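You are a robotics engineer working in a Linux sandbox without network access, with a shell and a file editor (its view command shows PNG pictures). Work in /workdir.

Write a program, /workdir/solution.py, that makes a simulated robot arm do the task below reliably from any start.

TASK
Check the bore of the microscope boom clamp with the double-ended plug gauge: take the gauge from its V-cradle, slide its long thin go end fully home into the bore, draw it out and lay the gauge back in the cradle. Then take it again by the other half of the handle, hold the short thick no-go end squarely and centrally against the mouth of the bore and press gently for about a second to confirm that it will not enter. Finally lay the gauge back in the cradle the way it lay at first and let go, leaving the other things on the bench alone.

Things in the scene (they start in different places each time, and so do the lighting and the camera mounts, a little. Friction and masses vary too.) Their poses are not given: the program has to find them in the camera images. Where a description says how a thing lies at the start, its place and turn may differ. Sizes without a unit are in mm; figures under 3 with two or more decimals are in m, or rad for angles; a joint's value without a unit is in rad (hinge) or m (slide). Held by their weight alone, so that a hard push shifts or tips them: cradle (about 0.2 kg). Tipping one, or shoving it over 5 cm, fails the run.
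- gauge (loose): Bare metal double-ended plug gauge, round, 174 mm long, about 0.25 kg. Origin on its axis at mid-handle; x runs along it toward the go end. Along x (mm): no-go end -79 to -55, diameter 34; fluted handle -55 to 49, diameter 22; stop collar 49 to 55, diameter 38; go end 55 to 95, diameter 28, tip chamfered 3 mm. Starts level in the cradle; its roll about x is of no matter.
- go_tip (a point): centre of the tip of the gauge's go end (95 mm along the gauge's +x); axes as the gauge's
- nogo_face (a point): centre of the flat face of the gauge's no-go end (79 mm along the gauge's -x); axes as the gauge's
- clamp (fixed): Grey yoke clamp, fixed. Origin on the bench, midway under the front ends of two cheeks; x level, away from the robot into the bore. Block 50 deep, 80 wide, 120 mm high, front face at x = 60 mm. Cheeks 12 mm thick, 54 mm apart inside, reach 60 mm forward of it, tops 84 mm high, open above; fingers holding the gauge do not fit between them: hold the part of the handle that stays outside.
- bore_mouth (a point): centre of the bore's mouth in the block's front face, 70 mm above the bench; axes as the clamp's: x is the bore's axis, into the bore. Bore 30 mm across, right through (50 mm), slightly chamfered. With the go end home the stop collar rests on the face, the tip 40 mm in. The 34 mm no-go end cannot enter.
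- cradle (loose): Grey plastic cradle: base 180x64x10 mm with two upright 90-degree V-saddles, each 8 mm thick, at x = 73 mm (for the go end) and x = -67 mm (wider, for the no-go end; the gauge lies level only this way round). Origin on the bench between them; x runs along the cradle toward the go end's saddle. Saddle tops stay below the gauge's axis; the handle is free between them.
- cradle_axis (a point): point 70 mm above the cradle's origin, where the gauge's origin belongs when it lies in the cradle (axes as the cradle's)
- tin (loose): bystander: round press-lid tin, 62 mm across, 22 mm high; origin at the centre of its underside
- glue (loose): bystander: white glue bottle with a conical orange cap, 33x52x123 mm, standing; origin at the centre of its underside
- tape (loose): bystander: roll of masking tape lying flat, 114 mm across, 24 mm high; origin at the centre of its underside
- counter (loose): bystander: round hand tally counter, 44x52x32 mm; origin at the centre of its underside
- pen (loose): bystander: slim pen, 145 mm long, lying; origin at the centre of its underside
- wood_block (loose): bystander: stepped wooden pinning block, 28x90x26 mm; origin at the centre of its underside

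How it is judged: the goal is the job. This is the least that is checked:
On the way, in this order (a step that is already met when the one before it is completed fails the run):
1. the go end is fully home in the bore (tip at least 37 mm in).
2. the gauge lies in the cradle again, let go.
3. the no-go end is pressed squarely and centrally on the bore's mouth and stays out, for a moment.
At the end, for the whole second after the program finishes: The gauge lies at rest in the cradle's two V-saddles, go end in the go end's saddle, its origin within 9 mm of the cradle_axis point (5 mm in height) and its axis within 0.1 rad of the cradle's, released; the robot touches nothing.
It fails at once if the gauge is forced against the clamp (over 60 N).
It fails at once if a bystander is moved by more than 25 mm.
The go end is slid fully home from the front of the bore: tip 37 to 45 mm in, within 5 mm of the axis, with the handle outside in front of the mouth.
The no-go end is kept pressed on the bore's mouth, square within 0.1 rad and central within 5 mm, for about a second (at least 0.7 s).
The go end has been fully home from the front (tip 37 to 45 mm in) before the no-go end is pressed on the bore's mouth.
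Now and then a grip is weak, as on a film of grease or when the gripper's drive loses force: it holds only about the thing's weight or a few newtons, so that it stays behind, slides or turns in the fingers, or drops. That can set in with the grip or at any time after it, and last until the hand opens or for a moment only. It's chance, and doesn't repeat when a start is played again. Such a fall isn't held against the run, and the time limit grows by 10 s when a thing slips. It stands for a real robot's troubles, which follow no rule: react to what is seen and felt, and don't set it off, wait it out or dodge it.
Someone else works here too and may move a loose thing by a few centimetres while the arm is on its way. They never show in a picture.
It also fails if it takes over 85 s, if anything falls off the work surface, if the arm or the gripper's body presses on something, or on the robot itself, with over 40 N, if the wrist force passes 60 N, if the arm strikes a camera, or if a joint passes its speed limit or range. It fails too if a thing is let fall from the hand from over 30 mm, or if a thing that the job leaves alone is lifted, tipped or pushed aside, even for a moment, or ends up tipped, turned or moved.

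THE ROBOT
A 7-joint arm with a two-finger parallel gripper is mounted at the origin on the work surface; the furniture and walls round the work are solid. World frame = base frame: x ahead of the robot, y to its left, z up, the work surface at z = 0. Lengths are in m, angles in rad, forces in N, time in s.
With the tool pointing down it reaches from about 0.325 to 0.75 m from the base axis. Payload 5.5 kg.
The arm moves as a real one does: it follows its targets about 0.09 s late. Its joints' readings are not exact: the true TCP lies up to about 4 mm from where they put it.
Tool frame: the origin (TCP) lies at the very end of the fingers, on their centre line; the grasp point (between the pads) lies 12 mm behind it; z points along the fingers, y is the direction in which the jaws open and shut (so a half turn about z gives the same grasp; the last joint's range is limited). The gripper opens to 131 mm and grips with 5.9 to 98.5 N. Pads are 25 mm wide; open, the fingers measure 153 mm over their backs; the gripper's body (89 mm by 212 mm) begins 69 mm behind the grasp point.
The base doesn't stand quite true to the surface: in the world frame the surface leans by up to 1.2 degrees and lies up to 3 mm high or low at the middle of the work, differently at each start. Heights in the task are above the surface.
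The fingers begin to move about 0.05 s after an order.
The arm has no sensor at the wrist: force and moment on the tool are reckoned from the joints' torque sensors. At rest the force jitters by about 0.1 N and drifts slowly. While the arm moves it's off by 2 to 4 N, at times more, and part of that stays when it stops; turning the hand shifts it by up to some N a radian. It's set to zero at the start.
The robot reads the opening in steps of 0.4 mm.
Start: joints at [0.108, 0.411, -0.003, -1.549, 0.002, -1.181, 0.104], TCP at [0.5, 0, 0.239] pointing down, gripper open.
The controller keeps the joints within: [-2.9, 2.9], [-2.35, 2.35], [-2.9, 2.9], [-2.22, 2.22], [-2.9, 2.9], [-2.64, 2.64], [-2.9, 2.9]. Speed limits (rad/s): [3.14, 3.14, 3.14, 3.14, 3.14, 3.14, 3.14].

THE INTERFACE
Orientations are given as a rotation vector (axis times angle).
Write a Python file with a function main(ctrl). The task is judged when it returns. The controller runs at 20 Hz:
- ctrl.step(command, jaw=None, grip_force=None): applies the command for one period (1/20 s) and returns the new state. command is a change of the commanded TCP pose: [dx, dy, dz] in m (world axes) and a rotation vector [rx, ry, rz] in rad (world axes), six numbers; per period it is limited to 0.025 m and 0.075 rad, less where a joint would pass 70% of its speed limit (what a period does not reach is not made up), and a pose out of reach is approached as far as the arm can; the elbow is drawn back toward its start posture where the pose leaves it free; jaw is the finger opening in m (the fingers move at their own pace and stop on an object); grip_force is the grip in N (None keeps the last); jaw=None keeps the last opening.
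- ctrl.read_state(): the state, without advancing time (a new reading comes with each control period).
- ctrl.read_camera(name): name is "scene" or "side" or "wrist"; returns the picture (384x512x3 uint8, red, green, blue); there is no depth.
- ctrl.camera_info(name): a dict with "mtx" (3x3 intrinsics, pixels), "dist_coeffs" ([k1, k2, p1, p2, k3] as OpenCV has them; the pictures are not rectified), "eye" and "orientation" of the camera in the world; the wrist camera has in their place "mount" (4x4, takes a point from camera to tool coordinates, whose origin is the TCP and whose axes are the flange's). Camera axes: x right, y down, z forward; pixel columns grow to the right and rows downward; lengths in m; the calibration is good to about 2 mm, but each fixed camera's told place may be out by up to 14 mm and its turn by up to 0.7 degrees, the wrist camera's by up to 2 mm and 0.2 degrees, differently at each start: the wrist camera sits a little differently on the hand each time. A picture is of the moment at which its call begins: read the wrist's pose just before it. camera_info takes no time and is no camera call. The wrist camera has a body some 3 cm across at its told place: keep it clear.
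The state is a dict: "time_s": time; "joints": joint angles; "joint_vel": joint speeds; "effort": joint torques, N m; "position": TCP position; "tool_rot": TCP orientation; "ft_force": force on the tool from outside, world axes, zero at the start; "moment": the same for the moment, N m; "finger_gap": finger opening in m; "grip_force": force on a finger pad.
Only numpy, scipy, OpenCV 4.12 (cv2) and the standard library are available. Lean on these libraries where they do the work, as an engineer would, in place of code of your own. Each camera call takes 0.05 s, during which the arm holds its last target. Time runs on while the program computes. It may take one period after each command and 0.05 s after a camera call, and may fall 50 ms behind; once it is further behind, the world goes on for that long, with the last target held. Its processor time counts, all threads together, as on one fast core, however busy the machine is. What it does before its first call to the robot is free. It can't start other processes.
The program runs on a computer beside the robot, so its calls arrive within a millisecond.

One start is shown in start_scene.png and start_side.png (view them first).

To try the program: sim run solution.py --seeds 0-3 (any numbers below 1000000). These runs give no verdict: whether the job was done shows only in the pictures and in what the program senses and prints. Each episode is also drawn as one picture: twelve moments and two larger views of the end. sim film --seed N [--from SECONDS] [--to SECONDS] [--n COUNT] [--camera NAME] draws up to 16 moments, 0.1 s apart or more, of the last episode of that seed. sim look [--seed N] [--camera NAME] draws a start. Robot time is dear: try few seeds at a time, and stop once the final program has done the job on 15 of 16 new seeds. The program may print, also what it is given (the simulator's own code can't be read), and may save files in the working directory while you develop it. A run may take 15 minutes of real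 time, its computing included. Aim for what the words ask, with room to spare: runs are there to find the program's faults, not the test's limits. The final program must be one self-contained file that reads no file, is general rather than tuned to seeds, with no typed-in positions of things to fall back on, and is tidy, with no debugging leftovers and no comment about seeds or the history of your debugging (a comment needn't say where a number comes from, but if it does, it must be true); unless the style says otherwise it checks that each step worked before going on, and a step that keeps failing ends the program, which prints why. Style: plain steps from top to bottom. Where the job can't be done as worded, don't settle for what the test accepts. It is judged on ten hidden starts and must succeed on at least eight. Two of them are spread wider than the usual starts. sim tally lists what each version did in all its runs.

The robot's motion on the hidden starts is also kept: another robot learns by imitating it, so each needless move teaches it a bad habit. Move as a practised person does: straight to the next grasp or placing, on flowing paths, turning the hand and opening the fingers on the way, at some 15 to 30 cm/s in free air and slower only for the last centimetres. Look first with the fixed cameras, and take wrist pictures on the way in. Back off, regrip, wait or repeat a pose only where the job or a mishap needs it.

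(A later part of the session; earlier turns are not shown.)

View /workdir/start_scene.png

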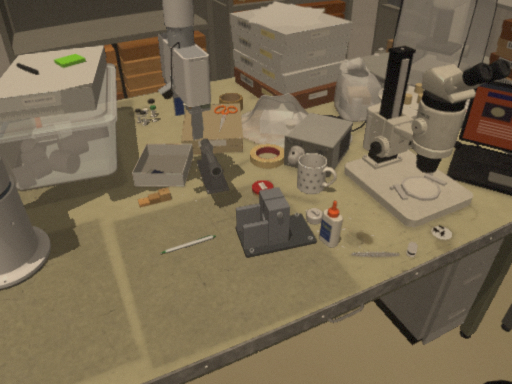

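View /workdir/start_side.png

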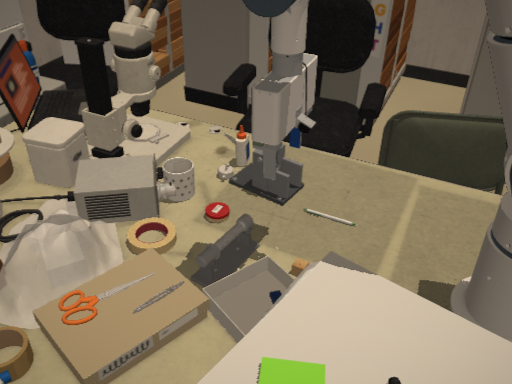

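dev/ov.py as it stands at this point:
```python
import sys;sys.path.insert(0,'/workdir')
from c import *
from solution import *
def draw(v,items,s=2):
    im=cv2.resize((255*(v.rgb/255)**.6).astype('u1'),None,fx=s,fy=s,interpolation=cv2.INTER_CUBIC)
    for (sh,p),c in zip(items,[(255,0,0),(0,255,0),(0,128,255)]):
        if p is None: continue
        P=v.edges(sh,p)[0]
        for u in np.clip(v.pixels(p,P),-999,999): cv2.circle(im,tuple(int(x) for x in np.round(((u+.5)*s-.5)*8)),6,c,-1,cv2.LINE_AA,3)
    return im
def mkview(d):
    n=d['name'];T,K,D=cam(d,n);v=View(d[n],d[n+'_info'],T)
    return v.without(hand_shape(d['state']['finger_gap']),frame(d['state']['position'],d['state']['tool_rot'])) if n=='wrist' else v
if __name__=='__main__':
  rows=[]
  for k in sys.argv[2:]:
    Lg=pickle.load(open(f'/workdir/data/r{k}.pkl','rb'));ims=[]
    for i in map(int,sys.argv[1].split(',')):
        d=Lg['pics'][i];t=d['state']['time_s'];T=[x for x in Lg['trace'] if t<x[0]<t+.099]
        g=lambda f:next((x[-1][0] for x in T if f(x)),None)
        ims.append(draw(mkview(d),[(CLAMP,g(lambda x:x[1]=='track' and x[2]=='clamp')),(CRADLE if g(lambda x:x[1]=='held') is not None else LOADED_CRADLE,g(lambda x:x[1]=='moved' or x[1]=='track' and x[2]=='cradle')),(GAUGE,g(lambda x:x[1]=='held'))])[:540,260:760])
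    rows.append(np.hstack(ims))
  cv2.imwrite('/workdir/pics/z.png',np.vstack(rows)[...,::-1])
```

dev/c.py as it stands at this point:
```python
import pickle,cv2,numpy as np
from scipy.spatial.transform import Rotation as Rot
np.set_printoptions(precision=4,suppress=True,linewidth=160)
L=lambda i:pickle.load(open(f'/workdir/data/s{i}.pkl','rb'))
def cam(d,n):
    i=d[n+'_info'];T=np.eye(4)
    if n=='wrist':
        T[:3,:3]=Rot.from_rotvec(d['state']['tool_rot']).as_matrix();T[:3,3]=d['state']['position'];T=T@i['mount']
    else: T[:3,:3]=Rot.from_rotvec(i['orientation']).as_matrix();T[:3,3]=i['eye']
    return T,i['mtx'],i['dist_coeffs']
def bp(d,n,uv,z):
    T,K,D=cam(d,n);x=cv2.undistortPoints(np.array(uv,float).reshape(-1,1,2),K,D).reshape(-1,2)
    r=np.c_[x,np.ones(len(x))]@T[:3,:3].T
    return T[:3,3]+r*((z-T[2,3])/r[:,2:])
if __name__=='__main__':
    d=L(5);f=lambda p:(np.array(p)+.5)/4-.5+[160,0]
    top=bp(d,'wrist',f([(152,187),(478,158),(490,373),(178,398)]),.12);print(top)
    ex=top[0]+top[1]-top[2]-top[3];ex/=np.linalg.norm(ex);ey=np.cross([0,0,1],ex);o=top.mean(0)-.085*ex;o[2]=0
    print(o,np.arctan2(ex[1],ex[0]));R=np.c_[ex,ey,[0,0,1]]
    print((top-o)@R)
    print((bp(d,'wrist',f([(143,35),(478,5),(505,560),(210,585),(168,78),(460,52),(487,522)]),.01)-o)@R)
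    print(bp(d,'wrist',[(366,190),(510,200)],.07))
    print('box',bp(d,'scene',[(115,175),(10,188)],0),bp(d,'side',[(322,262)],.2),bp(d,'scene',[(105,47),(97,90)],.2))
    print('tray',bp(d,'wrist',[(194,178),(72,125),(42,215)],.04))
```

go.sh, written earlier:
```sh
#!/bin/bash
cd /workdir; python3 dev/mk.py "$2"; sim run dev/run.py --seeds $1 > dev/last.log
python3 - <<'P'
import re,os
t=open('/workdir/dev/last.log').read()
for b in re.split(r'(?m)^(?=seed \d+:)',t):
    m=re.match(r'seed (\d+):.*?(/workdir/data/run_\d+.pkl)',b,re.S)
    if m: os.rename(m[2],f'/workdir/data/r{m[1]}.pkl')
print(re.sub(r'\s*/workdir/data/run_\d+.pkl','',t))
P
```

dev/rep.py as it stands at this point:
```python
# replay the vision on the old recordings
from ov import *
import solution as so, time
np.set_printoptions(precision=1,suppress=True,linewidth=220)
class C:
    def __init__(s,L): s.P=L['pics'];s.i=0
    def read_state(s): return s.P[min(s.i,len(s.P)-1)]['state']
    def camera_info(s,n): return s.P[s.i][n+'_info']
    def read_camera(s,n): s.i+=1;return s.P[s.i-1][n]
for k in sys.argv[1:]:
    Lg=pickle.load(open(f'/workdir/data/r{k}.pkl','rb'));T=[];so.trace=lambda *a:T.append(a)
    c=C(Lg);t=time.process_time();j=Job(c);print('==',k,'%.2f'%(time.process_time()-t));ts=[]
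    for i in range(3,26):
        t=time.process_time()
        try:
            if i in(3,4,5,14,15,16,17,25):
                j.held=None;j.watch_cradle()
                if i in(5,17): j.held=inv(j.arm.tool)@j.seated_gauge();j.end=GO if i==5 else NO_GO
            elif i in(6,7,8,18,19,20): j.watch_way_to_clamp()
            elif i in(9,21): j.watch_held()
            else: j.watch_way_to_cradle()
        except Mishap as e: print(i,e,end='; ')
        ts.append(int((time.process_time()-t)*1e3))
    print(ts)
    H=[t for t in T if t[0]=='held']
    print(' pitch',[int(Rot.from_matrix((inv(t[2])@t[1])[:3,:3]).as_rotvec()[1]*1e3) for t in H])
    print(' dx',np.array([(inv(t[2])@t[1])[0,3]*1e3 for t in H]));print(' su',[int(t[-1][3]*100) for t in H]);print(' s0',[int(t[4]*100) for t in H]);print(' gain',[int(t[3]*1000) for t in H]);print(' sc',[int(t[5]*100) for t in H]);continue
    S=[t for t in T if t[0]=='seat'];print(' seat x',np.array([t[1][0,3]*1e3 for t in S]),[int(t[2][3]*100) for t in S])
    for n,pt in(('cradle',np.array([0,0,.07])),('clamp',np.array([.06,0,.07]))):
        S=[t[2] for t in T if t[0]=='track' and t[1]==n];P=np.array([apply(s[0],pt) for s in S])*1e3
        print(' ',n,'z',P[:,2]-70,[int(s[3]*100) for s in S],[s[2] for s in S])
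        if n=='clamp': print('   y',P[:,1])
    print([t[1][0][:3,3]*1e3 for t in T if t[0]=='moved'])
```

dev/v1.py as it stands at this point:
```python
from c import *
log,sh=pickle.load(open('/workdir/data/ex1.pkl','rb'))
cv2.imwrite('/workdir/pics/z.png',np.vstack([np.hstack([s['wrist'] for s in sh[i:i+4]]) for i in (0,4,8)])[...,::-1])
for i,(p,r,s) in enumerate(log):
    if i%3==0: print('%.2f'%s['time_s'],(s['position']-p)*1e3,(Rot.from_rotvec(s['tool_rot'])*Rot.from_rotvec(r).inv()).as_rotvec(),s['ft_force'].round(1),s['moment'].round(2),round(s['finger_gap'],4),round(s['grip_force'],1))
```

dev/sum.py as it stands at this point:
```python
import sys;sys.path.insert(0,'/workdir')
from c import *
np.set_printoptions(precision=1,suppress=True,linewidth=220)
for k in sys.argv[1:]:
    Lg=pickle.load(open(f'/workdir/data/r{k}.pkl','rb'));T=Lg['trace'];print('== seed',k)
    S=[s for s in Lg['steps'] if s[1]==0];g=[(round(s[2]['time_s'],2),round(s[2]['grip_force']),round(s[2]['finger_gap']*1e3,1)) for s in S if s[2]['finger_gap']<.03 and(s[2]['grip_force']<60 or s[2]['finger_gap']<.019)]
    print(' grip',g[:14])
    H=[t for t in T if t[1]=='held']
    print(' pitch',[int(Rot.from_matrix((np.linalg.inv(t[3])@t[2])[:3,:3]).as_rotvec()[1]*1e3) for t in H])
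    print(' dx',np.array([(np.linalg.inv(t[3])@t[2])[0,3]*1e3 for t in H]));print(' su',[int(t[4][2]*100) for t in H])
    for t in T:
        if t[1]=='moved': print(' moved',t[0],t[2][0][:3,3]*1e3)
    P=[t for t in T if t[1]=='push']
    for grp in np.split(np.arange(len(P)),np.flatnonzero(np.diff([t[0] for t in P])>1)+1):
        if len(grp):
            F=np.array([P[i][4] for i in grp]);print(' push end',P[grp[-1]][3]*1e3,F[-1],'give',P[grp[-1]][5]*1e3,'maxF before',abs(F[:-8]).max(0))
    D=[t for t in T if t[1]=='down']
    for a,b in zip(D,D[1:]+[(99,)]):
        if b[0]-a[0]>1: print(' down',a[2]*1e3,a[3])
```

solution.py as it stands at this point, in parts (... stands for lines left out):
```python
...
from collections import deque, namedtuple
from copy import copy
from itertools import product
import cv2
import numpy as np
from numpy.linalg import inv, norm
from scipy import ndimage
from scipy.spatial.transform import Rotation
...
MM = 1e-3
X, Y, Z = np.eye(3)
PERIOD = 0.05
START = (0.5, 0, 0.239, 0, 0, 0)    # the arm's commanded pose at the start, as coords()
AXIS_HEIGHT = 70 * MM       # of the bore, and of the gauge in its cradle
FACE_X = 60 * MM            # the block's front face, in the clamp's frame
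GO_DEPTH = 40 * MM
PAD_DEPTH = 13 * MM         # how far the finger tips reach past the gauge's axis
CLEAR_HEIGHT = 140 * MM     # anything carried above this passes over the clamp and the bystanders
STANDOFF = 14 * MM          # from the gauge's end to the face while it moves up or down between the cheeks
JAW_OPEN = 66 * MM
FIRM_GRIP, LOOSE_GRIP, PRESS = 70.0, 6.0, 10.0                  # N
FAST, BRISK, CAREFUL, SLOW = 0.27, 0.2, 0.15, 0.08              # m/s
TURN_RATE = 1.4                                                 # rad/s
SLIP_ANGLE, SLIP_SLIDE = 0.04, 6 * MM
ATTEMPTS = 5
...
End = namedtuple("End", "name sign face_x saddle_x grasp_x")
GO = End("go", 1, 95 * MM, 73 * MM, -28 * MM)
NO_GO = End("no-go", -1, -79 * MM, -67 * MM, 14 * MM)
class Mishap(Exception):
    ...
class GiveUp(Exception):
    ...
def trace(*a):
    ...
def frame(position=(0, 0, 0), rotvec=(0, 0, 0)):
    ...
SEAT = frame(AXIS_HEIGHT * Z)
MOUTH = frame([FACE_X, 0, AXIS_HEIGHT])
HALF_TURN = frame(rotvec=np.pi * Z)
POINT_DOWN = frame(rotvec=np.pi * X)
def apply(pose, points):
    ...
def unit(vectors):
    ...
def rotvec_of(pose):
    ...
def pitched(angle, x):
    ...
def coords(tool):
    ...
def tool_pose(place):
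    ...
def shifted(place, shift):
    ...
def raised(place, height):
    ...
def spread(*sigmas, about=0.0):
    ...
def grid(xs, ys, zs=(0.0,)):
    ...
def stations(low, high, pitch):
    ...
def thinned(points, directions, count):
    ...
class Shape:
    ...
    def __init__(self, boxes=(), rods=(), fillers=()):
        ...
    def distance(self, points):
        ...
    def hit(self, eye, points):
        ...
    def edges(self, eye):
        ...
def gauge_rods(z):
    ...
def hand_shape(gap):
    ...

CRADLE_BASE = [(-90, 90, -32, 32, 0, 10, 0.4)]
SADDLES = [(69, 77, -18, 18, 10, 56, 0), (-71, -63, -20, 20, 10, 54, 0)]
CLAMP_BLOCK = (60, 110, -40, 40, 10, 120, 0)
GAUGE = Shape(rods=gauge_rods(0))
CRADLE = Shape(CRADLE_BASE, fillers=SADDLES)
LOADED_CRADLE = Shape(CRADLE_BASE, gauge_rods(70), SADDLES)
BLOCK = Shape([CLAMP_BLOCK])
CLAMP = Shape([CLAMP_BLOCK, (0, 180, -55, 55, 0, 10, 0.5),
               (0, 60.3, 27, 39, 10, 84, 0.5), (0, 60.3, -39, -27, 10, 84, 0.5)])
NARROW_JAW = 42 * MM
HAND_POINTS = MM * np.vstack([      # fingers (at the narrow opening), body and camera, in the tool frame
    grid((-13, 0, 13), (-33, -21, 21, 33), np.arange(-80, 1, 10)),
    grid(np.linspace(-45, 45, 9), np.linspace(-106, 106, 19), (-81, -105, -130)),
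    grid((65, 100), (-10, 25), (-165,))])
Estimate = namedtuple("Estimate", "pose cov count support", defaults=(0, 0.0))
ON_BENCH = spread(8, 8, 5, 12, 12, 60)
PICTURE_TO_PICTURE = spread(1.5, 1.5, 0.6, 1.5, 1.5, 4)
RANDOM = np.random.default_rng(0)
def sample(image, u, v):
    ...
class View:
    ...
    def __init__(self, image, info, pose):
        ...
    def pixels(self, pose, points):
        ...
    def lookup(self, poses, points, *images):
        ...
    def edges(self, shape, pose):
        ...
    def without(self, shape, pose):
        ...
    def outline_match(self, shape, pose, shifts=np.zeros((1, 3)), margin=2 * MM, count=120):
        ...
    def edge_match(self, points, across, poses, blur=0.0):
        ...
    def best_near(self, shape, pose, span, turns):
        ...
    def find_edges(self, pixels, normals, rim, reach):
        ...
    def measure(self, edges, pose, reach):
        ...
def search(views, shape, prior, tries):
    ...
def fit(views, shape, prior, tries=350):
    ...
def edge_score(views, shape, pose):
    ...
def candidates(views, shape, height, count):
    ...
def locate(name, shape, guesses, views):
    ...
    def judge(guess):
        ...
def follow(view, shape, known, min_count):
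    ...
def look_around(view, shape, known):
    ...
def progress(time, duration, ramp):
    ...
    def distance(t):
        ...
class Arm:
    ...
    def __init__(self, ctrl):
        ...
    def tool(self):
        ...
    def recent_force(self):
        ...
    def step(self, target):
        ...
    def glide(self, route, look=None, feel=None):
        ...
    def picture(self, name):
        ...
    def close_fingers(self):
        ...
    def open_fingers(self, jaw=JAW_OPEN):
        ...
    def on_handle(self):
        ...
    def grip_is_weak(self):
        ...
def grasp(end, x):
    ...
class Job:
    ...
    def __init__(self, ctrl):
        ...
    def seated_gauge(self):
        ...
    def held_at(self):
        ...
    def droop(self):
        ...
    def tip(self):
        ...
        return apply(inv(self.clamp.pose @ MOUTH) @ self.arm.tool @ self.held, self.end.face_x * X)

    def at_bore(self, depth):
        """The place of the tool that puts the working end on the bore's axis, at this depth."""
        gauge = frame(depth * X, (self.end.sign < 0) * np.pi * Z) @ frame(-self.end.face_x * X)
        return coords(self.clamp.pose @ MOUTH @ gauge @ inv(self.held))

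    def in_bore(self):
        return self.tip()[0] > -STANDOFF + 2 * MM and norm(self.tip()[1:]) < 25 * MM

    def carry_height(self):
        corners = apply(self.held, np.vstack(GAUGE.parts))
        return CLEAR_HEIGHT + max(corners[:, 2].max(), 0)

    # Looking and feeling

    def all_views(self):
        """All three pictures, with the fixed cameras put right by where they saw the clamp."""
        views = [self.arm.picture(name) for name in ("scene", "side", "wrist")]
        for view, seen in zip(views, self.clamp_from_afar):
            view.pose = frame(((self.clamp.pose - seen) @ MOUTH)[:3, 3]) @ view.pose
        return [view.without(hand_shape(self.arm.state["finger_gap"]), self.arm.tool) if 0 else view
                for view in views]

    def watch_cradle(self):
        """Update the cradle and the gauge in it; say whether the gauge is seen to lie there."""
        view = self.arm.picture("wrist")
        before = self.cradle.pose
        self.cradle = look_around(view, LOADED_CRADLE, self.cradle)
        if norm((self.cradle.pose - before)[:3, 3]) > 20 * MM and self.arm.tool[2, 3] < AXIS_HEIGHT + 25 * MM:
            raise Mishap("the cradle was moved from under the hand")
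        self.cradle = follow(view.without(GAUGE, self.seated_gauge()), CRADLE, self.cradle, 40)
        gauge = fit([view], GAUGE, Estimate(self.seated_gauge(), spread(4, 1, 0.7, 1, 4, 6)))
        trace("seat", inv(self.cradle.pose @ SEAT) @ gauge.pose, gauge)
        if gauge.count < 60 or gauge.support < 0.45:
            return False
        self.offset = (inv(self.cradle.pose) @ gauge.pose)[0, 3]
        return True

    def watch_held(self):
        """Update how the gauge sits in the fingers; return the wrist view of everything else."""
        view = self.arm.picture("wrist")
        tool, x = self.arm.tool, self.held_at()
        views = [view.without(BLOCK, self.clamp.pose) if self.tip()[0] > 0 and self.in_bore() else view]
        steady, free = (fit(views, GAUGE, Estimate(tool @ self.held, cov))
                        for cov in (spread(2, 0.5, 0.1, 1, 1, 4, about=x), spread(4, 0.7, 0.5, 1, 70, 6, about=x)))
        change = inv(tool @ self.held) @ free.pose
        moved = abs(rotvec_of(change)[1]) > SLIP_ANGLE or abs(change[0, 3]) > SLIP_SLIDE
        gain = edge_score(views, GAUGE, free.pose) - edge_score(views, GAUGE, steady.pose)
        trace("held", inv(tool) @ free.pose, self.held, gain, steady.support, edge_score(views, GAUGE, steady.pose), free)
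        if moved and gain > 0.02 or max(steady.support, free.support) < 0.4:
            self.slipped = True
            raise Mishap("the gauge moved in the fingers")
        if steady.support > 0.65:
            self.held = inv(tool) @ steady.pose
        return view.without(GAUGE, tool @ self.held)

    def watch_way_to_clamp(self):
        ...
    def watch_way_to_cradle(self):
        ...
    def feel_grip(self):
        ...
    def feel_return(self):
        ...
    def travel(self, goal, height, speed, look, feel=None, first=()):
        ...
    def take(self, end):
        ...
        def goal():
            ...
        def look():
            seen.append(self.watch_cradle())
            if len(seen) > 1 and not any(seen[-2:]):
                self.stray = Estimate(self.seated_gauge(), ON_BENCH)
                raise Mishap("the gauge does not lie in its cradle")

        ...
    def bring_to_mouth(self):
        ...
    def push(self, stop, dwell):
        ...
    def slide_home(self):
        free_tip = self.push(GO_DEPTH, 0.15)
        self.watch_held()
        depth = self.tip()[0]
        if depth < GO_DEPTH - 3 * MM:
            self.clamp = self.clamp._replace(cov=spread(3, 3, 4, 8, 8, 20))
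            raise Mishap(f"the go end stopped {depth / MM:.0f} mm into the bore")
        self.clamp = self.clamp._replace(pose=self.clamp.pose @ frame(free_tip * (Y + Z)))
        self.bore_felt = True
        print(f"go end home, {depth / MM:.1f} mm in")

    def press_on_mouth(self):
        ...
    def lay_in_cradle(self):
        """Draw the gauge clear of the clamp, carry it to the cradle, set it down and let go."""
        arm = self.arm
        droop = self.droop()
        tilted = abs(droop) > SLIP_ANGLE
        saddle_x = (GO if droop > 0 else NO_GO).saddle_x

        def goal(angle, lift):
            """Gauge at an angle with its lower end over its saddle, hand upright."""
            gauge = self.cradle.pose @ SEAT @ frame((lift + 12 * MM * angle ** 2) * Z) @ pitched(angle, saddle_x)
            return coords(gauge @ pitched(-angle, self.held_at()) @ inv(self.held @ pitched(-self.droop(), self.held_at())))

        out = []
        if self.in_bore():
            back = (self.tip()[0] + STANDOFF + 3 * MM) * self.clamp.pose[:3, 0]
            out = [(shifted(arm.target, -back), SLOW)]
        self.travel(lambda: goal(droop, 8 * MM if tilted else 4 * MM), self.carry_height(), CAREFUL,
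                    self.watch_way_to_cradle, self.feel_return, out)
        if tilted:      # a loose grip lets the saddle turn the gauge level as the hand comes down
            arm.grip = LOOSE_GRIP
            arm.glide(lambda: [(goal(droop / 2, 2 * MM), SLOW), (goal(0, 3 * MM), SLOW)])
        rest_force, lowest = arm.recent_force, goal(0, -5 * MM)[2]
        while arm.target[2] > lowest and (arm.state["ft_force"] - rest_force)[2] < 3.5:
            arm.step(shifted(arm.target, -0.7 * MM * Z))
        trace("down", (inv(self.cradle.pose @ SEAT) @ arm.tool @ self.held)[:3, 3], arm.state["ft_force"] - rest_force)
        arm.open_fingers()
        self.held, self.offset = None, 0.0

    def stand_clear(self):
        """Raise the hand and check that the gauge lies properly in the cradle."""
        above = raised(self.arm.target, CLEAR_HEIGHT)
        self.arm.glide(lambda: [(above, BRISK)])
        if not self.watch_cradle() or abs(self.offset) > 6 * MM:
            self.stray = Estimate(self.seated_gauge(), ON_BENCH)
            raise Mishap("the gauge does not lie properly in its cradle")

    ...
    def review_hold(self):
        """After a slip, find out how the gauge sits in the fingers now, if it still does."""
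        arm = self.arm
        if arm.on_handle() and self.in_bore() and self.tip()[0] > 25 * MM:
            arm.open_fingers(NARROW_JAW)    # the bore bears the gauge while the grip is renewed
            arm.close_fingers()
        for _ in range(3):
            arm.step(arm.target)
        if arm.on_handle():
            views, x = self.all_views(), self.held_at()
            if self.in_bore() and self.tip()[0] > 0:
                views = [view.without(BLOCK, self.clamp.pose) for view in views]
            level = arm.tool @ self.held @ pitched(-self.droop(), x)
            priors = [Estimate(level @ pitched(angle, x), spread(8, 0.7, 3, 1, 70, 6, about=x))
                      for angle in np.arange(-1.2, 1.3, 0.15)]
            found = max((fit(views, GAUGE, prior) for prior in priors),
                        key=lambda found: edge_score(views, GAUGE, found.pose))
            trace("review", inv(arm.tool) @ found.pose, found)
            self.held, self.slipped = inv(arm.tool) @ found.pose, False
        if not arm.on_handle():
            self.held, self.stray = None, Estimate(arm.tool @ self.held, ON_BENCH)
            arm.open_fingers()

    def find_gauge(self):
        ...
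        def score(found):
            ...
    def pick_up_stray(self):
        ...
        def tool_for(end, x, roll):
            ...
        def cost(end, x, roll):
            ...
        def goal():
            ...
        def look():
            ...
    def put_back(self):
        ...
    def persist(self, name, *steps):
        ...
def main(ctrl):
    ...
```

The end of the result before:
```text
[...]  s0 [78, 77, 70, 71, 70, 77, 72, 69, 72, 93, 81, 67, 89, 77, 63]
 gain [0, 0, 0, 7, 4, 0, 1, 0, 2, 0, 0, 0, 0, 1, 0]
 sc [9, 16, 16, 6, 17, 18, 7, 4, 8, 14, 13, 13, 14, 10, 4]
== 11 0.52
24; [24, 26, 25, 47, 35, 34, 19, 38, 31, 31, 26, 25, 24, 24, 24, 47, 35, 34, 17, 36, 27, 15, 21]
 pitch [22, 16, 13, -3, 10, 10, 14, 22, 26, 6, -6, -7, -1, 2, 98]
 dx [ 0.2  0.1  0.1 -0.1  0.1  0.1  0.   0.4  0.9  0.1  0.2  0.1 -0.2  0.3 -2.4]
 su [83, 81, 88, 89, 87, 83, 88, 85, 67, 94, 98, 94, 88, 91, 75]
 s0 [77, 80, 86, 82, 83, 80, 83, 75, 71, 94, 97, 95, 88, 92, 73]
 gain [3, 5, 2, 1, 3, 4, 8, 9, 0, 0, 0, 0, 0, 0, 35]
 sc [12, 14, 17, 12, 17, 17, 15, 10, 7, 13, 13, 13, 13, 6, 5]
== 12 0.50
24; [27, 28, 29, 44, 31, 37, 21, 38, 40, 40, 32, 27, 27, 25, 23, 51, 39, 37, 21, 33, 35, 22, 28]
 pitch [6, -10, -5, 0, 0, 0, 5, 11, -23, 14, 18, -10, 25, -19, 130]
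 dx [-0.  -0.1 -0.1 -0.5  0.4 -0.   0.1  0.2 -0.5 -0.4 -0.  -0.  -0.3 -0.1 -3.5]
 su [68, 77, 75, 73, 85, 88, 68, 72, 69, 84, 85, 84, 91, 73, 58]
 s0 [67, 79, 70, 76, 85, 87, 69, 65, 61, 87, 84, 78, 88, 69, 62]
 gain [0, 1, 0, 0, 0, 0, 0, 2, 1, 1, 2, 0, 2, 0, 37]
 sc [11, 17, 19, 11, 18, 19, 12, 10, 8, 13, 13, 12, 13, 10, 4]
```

```bash
cd /workdir/dev; cat > e3.py <<'E'
from ov import *
import solution as so
np.set_printoptions(precision=2,suppress=True,linewidth=220)
src=open('rep.py').read();exec(src[src.index('class C'):src.index('for k in sys')])
ims=[]
for k in (1,2,6,12):
    Lg=pickle.load(open(f'/workdir/data/r{k}.pkl','rb'));T=[];so.trace=lambda *a:T.append(a)
    c=C(Lg);j=Job(c)
    for i in (3,4,5,14,15,16,17,25):
        c.i=i;j.watch_cradle();g=[t for t in T if t[0]=='seat'][-1][2];v=mkview(Lg['pics'][i])
        sc=[edge_score([v],GAUGE,j.cradle.pose@SEAT@frame(x*MM*X)) for x in range(-8,9)]
        print(k,i,'%.1f'%(j.offset*1e3),'%.2f'%g.support,(np.array(sc)*100).round().astype(int))
        if i in(16,25): ims.append(draw(v,[(CRADLE,j.cradle.pose),(GAUGE,g.pose)],4)[250:1100,730:1230])
cv2.imwrite('/workdir/pics/z.png',np.vstack([np.hstack(ims[::2]),np.hstack(ims[1::2])])[...,::-1])
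E
python3 e3.py
```

View /workdir/pics/z.png

```text
1 3 -3.9 0.71 [ 6  7  9 13 15 16 14 11  7  5  3  3  2  0 -1 -2 -3]
1 4 -4.3 0.78 [-2  0  1  8  9  8  4  1 -2 -1 -1  0 -2 -4 -4 -5 -4]
1 5 -4.2 0.69 [-3 -1  0  6  7  6  3  0 -2 -2 -2 -2 -4 -4 -5 -5 -5]
1 14 -1.5 0.74 [ 1  2  2  2  5 10 16 17 15 11  8  4  3  1  2  1 -1]
1 15 -0.8 0.64 [-1 -1  1  2  2  2  3  4  3  0 -1 -1  0  0  1  0 -1]
1 16 -3.2 0.56 [-1 -1 -1  0  2  3  2  3  1 -1 -1 -1 -1 -1 -1 -1 -1]
1 17 -3.4 0.56 [-2 -2 -1  0  2  3  1  2  0 -2 -1 -2 -2 -2 -1 -1 -2]
1 25 -1.0 0.47 [0 2 2 3 3 3 4 5 4 1 0 0 0 0 1 1 0]
2 3 -1.9 0.69 [ 4  4  4  3  4  9 14 15 12  9  7  5  3  3  2  1  1]
2 4 -2.0 0.69 [ 3  2  0 -1 -1  5  9 10  7  4  2  2  3  2  0 -2 -1]
2 5 -2.0 0.78 [ 1  0 -2 -3 -2  3  7  8  5  3  1  2  2  0 -3 -4 -3]
2 14 -2.3 0.68 [ 3  3  2  1  3 10 12 11 10  8  5  3  2  2  1  1  2]
2 15 -1.4 0.77 [3 4 7 7 8 9 9 9 6 3 3 4 4 3 2 0 0]
2 16 -3.1 0.67 [1 1 1 2 4 5 5 3 1 1 2 1 2 1 2 1 2]
2 17 -3.5 0.51 [-2 -1 -1  0  2  2  2  1 -1 -1 -1 -1 -1 -1 -1 -1 -1]
2 25 -3.5 0.40 [ 5  7  9 11 11 10  6  4  4  4  4  3  2  1  1  2  2]
6 3 -1.7 0.66 [-2 -2 -1  0  2  7  9 11 10  6  3  0 -3 -5 -5 -4 -4]
6 4 -1.6 0.68 [-3 -3 -4 -5 -3 -1  5  4  3  0 -3 -5 -4 -4 -6 -7 -7]
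6 5 -1.6 0.72 [-3 -3 -4 -5 -3 -1  5  4  2  0 -4 -4 -4 -5 -6 -7 -6]
6 14 -1.5 0.68 [-2 -1  0 -1 -1  3  9 10 10  5  4  0 -2 -2 -3 -4 -3]
6 15 -1.1 0.65 [-2 -2  0  1  2  3  4  6  5  0 -1  0  1  0 -1 -2 -3]
6 16 -2.5 0.62 [-3 -3 -3 -3 -1  1  1  1 -1 -3 -3 -3 -3 -3 -2 -3 -3]
6 17 -2.7 0.46 [-2 -2 -2 -2  0  2  2  1 -1 -2 -2 -2 -2 -2 -2 -1 -2]
6 25 -2.0 0.57 [-1  0  1  2  4  5  5  5  0 -1 -1 -1 -2 -3 -3 -3 -2]
12 3 0.1 0.64 [ 0  0  1  3  4  7 10 17 19 18 15 11  7  4  4  2  0]
12 4 0.3 0.64 [ 1  0  2  1  1  0  2  6 10 10  8  5  2  3  3  1 -1]
12 5 0.3 0.73 [-1 -1  1  0 -1 -1  1  4  9  9  7  4  1  1  0 -1 -2]
12 14 -0.1 0.62 [-1  1  3  4  4  5  8 13 17 16 13 10  6  3  3  2  2]
12 15 0.5 0.66 [-1  0  3  4  5  4  4  6  9  9  5  1  2  3  3  4  3]
12 16 0.7 0.64 [0 0 1 1 1 3 4 5 5 4 2 1 1 1 0 0 1]
12 17 0.4 0.61 [-2 -1 -1 -1  1  2  2  2  3  2  0 -1 -1 -1 -1 -1  0]
12 25 0.5 0.64 [ 0  3  5  6  5  5  4  8 10  9  5  3  3  4  3  3  3]
```

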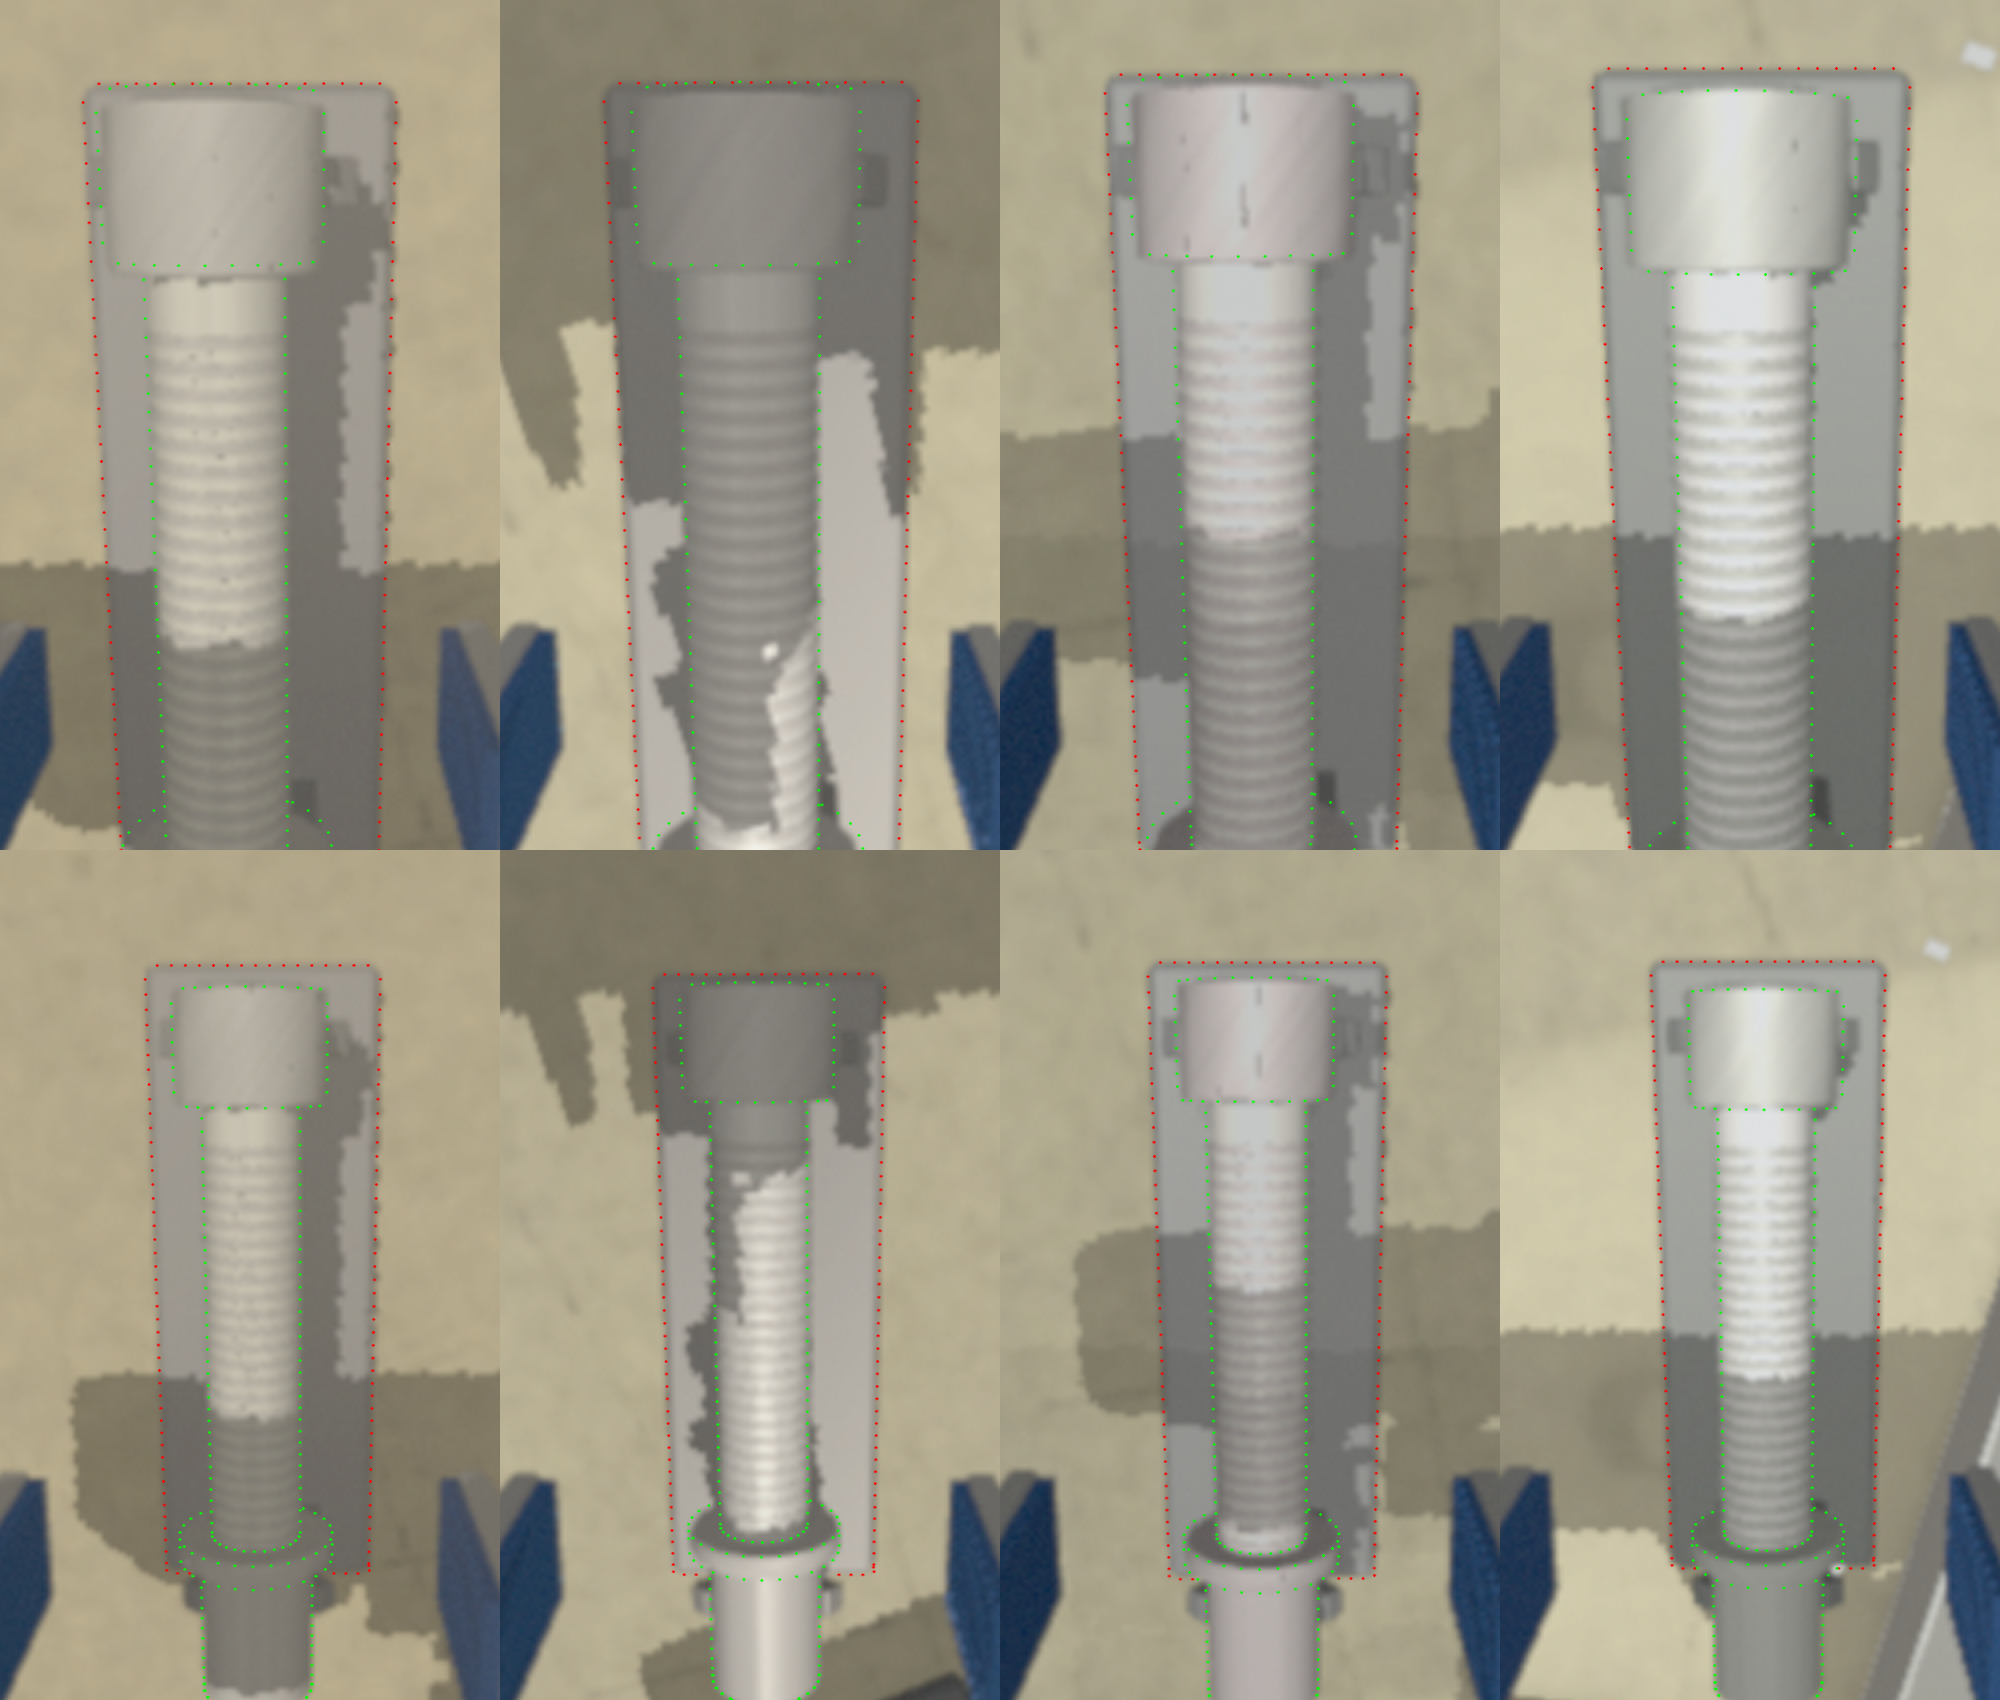

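```bash
cd /workdir; python3 - <<'E'
s=open('solution.py').read()
def rep(a,b):
    global s
    assert a in s,a
    s=s.replace(a,b)
a=s.index('    def watch_cradle(self)');b=s.index('    def watch_held')
s=s[:a]+'''    def watch_cradle(self):
        """Update the cradle and the gauge in it; say whether the gauge is missing from it."""
        view = self.arm.picture("wrist")
        before = self.cradle.pose
        self.cradle = look_around(view, LOADED_CRADLE, self.cradle)
        self.cradle = follow(view.without(GAUGE, self.seated_gauge()), CRADLE, self.cradle, 40)
        if self.down_at_cradle():
            if norm((self.cradle.pose - before)[:3, 3]) > 20 * MM:
                raise Mishap("the cradle was moved from under the hand")
            return False
        gauge = fit([view], GAUGE, Estimate(self.seated_gauge(), spread(4, 1, 0.7, 1, 4, 6)))
        trace("seat", inv(self.cradle.pose @ SEAT) @ gauge.pose, gauge)
        if gauge.count > 60 and gauge.support > 0.38:
            self.offset = (inv(self.cradle.pose) @ gauge.pose)[0, 3]
        return gauge.count > 60 and gauge.support <= 0.38

'''+s[b:]
rep('''    def carry_height(self):''','''    def down_at_cradle(self):
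        """From this close the gauge's edges cannot be told from those of the cradle behind it."""
        hand = apply(inv(self.cradle.pose @ SEAT), self.arm.tool[:3, 3])
        return norm(hand[:2]) < 60 * MM and hand[2] < 20 * MM

    def carry_height(self):''')
rep('''        views = [view.without(BLOCK, self.clamp.pose) if self.tip()[0] > 0 and self.in_bore() else view]
''','''        if self.down_at_cradle():
            return view.without(GAUGE, tool @ self.held)
        views = [view]
''')
rep('''            seen.append(self.watch_cradle())
            if len(seen) > 1 and not any(seen[-2:]):
''','''            if self.watch_cradle():
''')
rep("        seen = []\n","")
rep("if not self.watch_cradle() or abs","if self.watch_cradle() or abs")
rep('''        free_tip = self.push(GO_DEPTH, 0.15)
        self.watch_held()
''','''        free_tip = self.push(GO_DEPTH, 0.15)
''')
a=s.index('        if arm.on_handle() and self.in_bore() and self.tip()[0] > 25');b=s.index('            level = arm.tool @ self.held')
s=s[:a]+'''        if arm.on_handle() and self.tip()[0] > 25 * MM and self.in_bore():
            arm.open_fingers(NARROW_JAW)    # the bore bears the gauge while the grip is renewed
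            arm.close_fingers()
        if arm.on_handle() and self.in_bore():
            clear = self.drawn_out(15 * MM)
            arm.glide(lambda: [(clear, SLOW)])
        for _ in range(3):
            arm.step(arm.target)
        if arm.on_handle():
            views, x = self.all_views(), self.held_at()
'''+s[b:]
rep('''        out = []
        if self.in_bore():
            back = (self.tip()[0] + STANDOFF + 3 * MM) * self.clamp.pose[:3, 0]
            out = [(shifted(arm.target, -back), SLOW)]
''','''        out = [(self.drawn_out(4 * MM), SLOW)] if self.in_bore() else []
''')
rep('''    def in_bore(self):''','''    def drawn_out(self, extra):
        """The place of the tool, straight back from where it is, that leaves the end clear of the face."""
        return shifted(self.arm.target, -(self.tip()[0] + STANDOFF + extra) * self.clamp.pose[:3, 0])

    def in_bore(self):''')
rep("BLOCK = Shape([CLAMP_BLOCK])\n","")
rep('''        return [view.without(hand_shape(self.arm.state["finger_gap"]), self.arm.tool) if 0 else view
                for view in views]
''','''        return views
''')
open('solution.py','w').write(s)
E
cat > dev/sum.py <<'E'
import sys;sys.path.insert(0,'/workdir')
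from c import *
np.set_printoptions(precision=1,suppress=True,linewidth=220)
for k in sys.argv[1:]:
    Lg=pickle.load(open(f'/workdir/data/r{k}.pkl','rb'));T=Lg['trace'];print('== seed',k)
    S=[s for s in Lg['steps'] if s[1]==0];g=[(round(s[2]['time_s'],2),round(s[2]['grip_force']),round(s[2]['finger_gap']*1e3,1)) for p,s in zip(S,S[1:]) if p[2]['finger_gap']<.024 and s[2]['finger_gap']<.03 and(s[2]['grip_force']<60 or s[2]['finger_gap']<.019)]
    if g: print(' grip',len(g),g[:8])
    H=[t for t in T if t[1]=='held']
    print(' pitch',[int(Rot.from_matrix((np.linalg.inv(t[3])@t[2])[:3,:3]).as_rotvec()[1]*1e3) for t in H],'gain',[int(t[4]*1e3) for t in H],'minsu %.2f'%min([t[5] for t in H]+[9]))
    print(' seat',[(round(float(t[2][0,3]*1e3),1),int(t[3][3]*100)) for t in T if t[1]=='seat'])
    for t in T:
        if t[1]=='moved': print(' moved',t[0],t[2][0][:3,3]*1e3)
    P=[t for t in T if t[1]=='push']
    for grp in np.split(np.arange(len(P)),np.flatnonzero(np.diff([t[0] for t in P])>1)+1):
        if len(grp):
            F=np.array([P[i][4] for i in grp]);D=np.array([P[i][3] for i in grp]);m=D[:,0]<D[-1,0]-.002;print(' push end',D[-1]*1e3,F[-1],'last free',D[m][-1]*1e3,'maxF before',abs(F[m]).max(0),'T %.1f'%(P[grp[-1]][0]-P[grp[0]][0]))
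    print(' down',*[(t[2]*1e3,t[3]) for t in T if t[1]=='down'])
E
sed -i 's/print(.== seed.,k)/&;np.set_printoptions(legacy="1.21")/' dev/sum.py
dev/go.sh 2-3; dev/go.sh 6-7; dev/go.sh 11-14; cd dev; python3 sum.py 2 3 6 7 11 12 13 14 | sed 's/array//g'
```

```text
seed 2: ran (35.2 s, 2.1 s of it while the program computed)
  peaks (forces smoothed over 0.04 s; joint_speed as a share of its limit): {'wrist_N': 12.91, 'joint_speed': 0.54}
  printed:
    during the go check: the grip gave way
    during the go check: the grip gave way
    while putting the gauge back: the grip gave way
    go end home, 40.5 mm in
    no-go end stays out, 2.0 mm off centre
    done: the gauge lies in its cradle
seed 3: ran (26.22 s, 0.67 s of it while the program computed)
  peaks (forces smoothed over 0.04 s; joint_speed as a share of its limit): {'wrist_N': 13.09, 'joint_speed': 0.56}
  printed:
    go end home, 40.2 mm in
    no-go end stays out, 1.6 mm off centre
    done: the gauge lies in its cradle
seed 2 drawn, picture: /workdir/pics/film_36_2.png
seed 3 drawn, picture: /workdir/pics/film_36_3.png
2 run

seed 6: ran (28.39 s, 1.14 s of it while the program computed)
  peaks (forces smoothed over 0.04 s; joint_speed as a share of its limit): {'wrist_N': 15.75, 'joint_speed': 0.54}
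  printed:
    go end home, 40.3 mm in
    during the no-go check: the grip gave way
    no-go end stays out, 1.6 mm off centre
    done: the gauge lies in its cradle
seed 7: ran (26.12 s, 0.68 s of it while the program computed)
  peaks (forces smoothed over 0.04 s; joint_speed as a share of its limit): {'wrist_N': 12.84, 'joint_speed': 0.52}
  printed:
    go end home, 40.2 mm in
    no-go end stays out, 3.5 mm off centre
    done: the gauge lies in its cradle
seed 6 drawn, picture: /workdir/pics/film_38_6.png
seed 7 drawn, picture: /workdir/pics/film_38_7.png
2 run

seed 11: ran (26.82 s, 0.72 s of it while the program computed)
  peaks (forces smoothed over 0.04 s; joint_speed as a share of its limit): {'wrist_N': 11.88, 'joint_speed': 0.49}
  printed:
    go end home, 40.1 mm in
    no-go end stays out, 2.1 mm off centre
    done: the gauge lies in its cradle
seed 12: ran (26.12 s, 0.72 s of it while the program computed)
  peaks (forces smoothed over 0.04 s; joint_speed as a share of its limit): {'wrist_N': 14.49, 'joint_speed': 0.56}
  printed:
    go end home, 40.3 mm in
    no-go end stays out, 1.7 mm off centre
    done: the gauge lies in its cradle
seed 13: ran (35.26 s, 0.71 s of it while the program computed)
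  peaks (forces smoothed over 0.04 s; joint_speed as a share of its limit): {'wrist_N': 13.62, 'joint_speed': 0.49}
  printed:
    go end home, 40.1 mm in
    during the no-go check: the no-go end was not on the middle of the mouth
    no-go end stays out, 2.1 mm off centre
    done: the gauge lies in its cradle
seed 14: ran (32.34 s, 1.04 s of it while the program computed)
  peaks (forces smoothed over 0.04 s; joint_speed as a share of its limit): {'wrist_N': 17.79, 'joint_speed': 0.44}
  printed:
    during the go check: the grip gave way
    go end home, 40.1 mm in
    no-go end stays out, 1.9 mm off centre
    done: the gauge lies in its cradle
seed 11 drawn, picture: /workdir/pics/film_42_11.png
seed 12 drawn, picture: /workdir/pics/film_42_12.png
seed 13 drawn, picture: /workdir/pics/film_42_13.png
seed 14 drawn, picture: /workdir/pics/film_42_14.png
4 run

== seed 2
 grip 34 [(3.67, 26, 21.4), (5.08, 6, 21.8), (5.13, 6, 21.8), (5.18, 6, 21.8), (5.23, 6, 21.8), (5.28, 6, 21.8), (5.33, 6, 21.8), (5.38, 6, 21.8)]
 pitch [3, -8, -3, -9, -3, 0, 0, -1, -9, -1, -8, 7, -4] gain [0, 1, -1, 2, 0, 0, 0, 0, -1, 0, 0, 0, 0] minsu 0.64
 seat [(-2.0, 66), (-0.8, 62), (0.1, 71), (0.0, 67)]
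 push end [40.5 -0.3 -1.3] [-8.6  0.   4.2] last free [37.9 -0.3  0. ] maxF before [1.6 0.9 2.1] T 1.6
 push end [ 0.5 -0.3 -2. ] [-10.1   0.5   1.6] last free [-2.2 -0.1 -0.3] maxF before [1.7 0.7 0.5] T 1.8
 down (([-0.3, -0.6, -1.2]), ([-1. ,  1.3,  8.8])) (([-0.6,  0.4,  0.8]), ([-1.1,  2.3, 11.5])) (([-0.2,  0.6, -0.5]), ([-0.2,  2.1,  9.8]))
== seed 3
 pitch [5, -4, 0, 0, -3, 5, -9, 16, -1, 3, 0, 5, -10] gain [13, 4, 0, 0, 1, 12, 0, 0, 0, 0, 0, 0, 0] minsu 0.68
 seat [(0.1, 83), (-0.3, 83), (-0.1, 82), (-0.3, 83)]
 push end [40.2 -0.5 -1.3] [-9.1 -1.7  0.5] last free [37.9 -0.5 -0.1] maxF before [1.7 1.9 1.1] T 1.5
 push end [-0.  -0.5 -1.5] [-10.1   0.2   1.4] last free [-2.3 -0.3 -0.2] maxF before [0.8 1.  0.6] T 1.8
 down (([0. , 0.7, 0.4]), ([0.6, 0.8, 9. ])) (([0.2, 0.4, 0.1]), ([0.2, 1.7, 6.2]))
== seed 6
 grip 25 [(15.64, 39, 21.4), (15.69, 33, 21.4), (15.74, 32, 21.4), (15.79, 32, 21.4), (16.32, 32, 21.4), (16.38, 32, 21.4), (16.43, 32, 21.4), (16.48, 32, 21.4)]
 pitch [3, 5, 5, -6, 4, 1, -1, 19, -20, -29, -23, 29, -22] gain [1, 2, 0, -5, 0, 0, 0, 2, 0, -1, 0, 10, -1] minsu 0.65
 seat [(-1.6, 69), (-0.1, 70), (0.4, 63), (0.2, 63)]
 push end [40.3 -0.6 -1. ] [-9.6 -1.4  2.4] last free [37.9 -0.5  0.4] maxF before [2.  1.5 1.3] T 1.6
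 push end [ 0.2 -0.3 -1.6] [-10.   -0.2   1.3] last free [-2.1 -0.1 -0.3] maxF before [1.4 0.4 1.3] T 1.8
 down (([ 0. , -0. ,  0.3]), ([-1.3,  1.3, 13.5])) (([-0.1, -0.5,  1.6]), ([0.8, 1. , 6.3])) (([-0. , -0.4, -0.4]), ([-1.5,  0.7, 13.1]))
== seed 7
 pitch [3, -11, -9, -7, -6, 3, -3, 14, -2, 0, -2, -10, -5] gain [9, 11, 3, 1, 1, 8, 0, 0, 0, 0, 0, 0, 0] minsu 0.64
 seat [(-5.1, 77), (0.3, 73), (0.7, 74), (-0.0, 70)]
 push end [40.2  0.  -1.5] [-8.9  0.6  0.9] last free [38.   0.1  0. ] maxF before [1.6 1.2 1.4] T 1.5
 push end [ 0.  -2.5 -2.3] [-9.9  1.6 -0.6] last free [-2.5 -0.1  0.1] maxF before [0.5 0.8 1.1] T 1.8
 down (([0.4, 1.4, 0.2]), ([-0.1,  2.1, 13.5])) (([-0.2, -0.4, -0.2]), ([ 0.6,  1.8, 10. ]))
== seed 11
 pitch [22, 13, 11, 8, -34, 16, 23, 11, 2, 15, 3, 6, 5] gain [7, 10, 5, 4, 20, 11, 0, 1, 0, 1, 0, 0, 0] minsu 0.68
 seat [(-2.3, 75), (-0.4, 75), (0.1, 72), (-4.9, 76)]
 push end [40.1  0.7 -0.2] [-8.1 -2.1  2.9] last free [37.5  0.4  1. ] maxF before [13.2  2.3  6.3] T 1.6
 push end [ 0.  -0.  -2.1] [-10.1  -1.6   1.4] last free [-2.1 -0.  -0.6] maxF before [1.1 0.6 0.6] T 1.8
 down (([-0. ,  0.4, -0.1]), ([ 1.1, -0.2,  4.4])) (([ 0.4,  0.5, -0.6]), ([ 1. ,  1.6, 12.8]))
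== seed 12
 pitch [0, -6, -7, -9, -2, 1, -32, 7, -12, -10, 18, 27, -27] gain [0, -4, -1, -1, -5, 0, 1, 0, 0, 0, 0, 1, 0] minsu 0.63
 seat [(0.1, 62), (-0.3, 64), (0.2, 71), (0.5, 64)]
 push end [40.3 -0.4 -1.4] [-9.4  0.4  3.1] last free [37.9 -0.2  0.2] maxF before [2.3 1.2 1.6] T 1.5
 push end [ 0.  -0.3 -1.7] [-10.1   1.4   1.4] last free [-2.1  0.2 -0.2] maxF before [1.3 0.7 1. ] T 1.8
 down (([-0.1,  0.1, -0.4]), ([-2.7,  0.1, 12.8])) (([-0.2, -0. , -0.4]), ([1.3, 1.2, 6. ]))
== seed 13
 pitch [-5, -8, 1, -4, -1, 1, -9, -5, -3, -17, -7, -5, -1, -9, -17, -9, -16, -6, -11, -9] gain [2, 0, 5, 2, 0, 9, 0, 0, 0, -1, 0, 0, 0, 0, 0, -1, 0, 0, 0, 0] minsu 0.65
 seat [(-5.9, 78), (-0.7, 84), (-0.3, 77), (-1.1, 68)]
 moved 2.2417 [ 580.3 -282.6   -3. ]
 push end [40.1  0.5 -1.9] [-9.9  0.6  3.7] last free [38.   0.7  0.2] maxF before [1.5 1.3 1.2] T 1.6
 push end [ 0.1 -2.8 -2.3] [-9.9  1.5  1. ] last free [-2.8  1.2 -0.2] maxF before [1.3 0.8 1.1] T 1.8
 push end [-0.  -0.5 -2. ] [-9.9 -1.3  1.3] last free [-2.2 -0.6 -0.4] maxF before [1.6 0.6 0.9] T 1.7
 down (([-0.5,  1.3, -0.7]), ([1.4, 0.4, 9.5])) (([-0.3,  0.3, -1.5]), ([-1.6,  1.8, 10.8])) (([-0.3,  0.2, -0.8]), ([0.7, 0.4, 9.4]))
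== seed 14
 grip 30 [(4.38, 25, 21.4), (6.04, 6, 21.8), (6.09, 6, 21.8), (6.14, 6, 21.8), (6.19, 6, 21.8), (6.24, 6, 21.8), (6.29, 6, 21.8), (6.34, 6, 21.8)]
 pitch [2, -4, 4, 2, 0, 2, -1, -8, -3, 0, -5, -2, 3] gain [0, 1, 0, -1, 0, 0, 0, 0, 0, 0, 0, 0, 1] minsu 0.80
 seat [(-0.3, 64), (0.1, 71), (0.5, 85), (-0.4, 73)]
 push end [40.1 -0.3 -1.6] [-9.3  2.1  2.9] last free [37.9 -0.2 -0.1] maxF before [1.1 1.4 1.5] T 1.5
 push end [ 0.1 -0.5 -1.8] [-9.8  0.8  1. ] last free [-2.2 -0.2 -0.3] maxF before [1.3 0.7 0.6] T 1.7
 down (([-2.7, -0.9, -6.9]), ([-1.1, -1.5, -0.1])) (([ 0.1,  0.1, -0.2]), ([0.5, 0.7, 5.2])) (([ 0.1,  0.2, -0.7]), ([ 0.3,  1.8, 11.3]))
```

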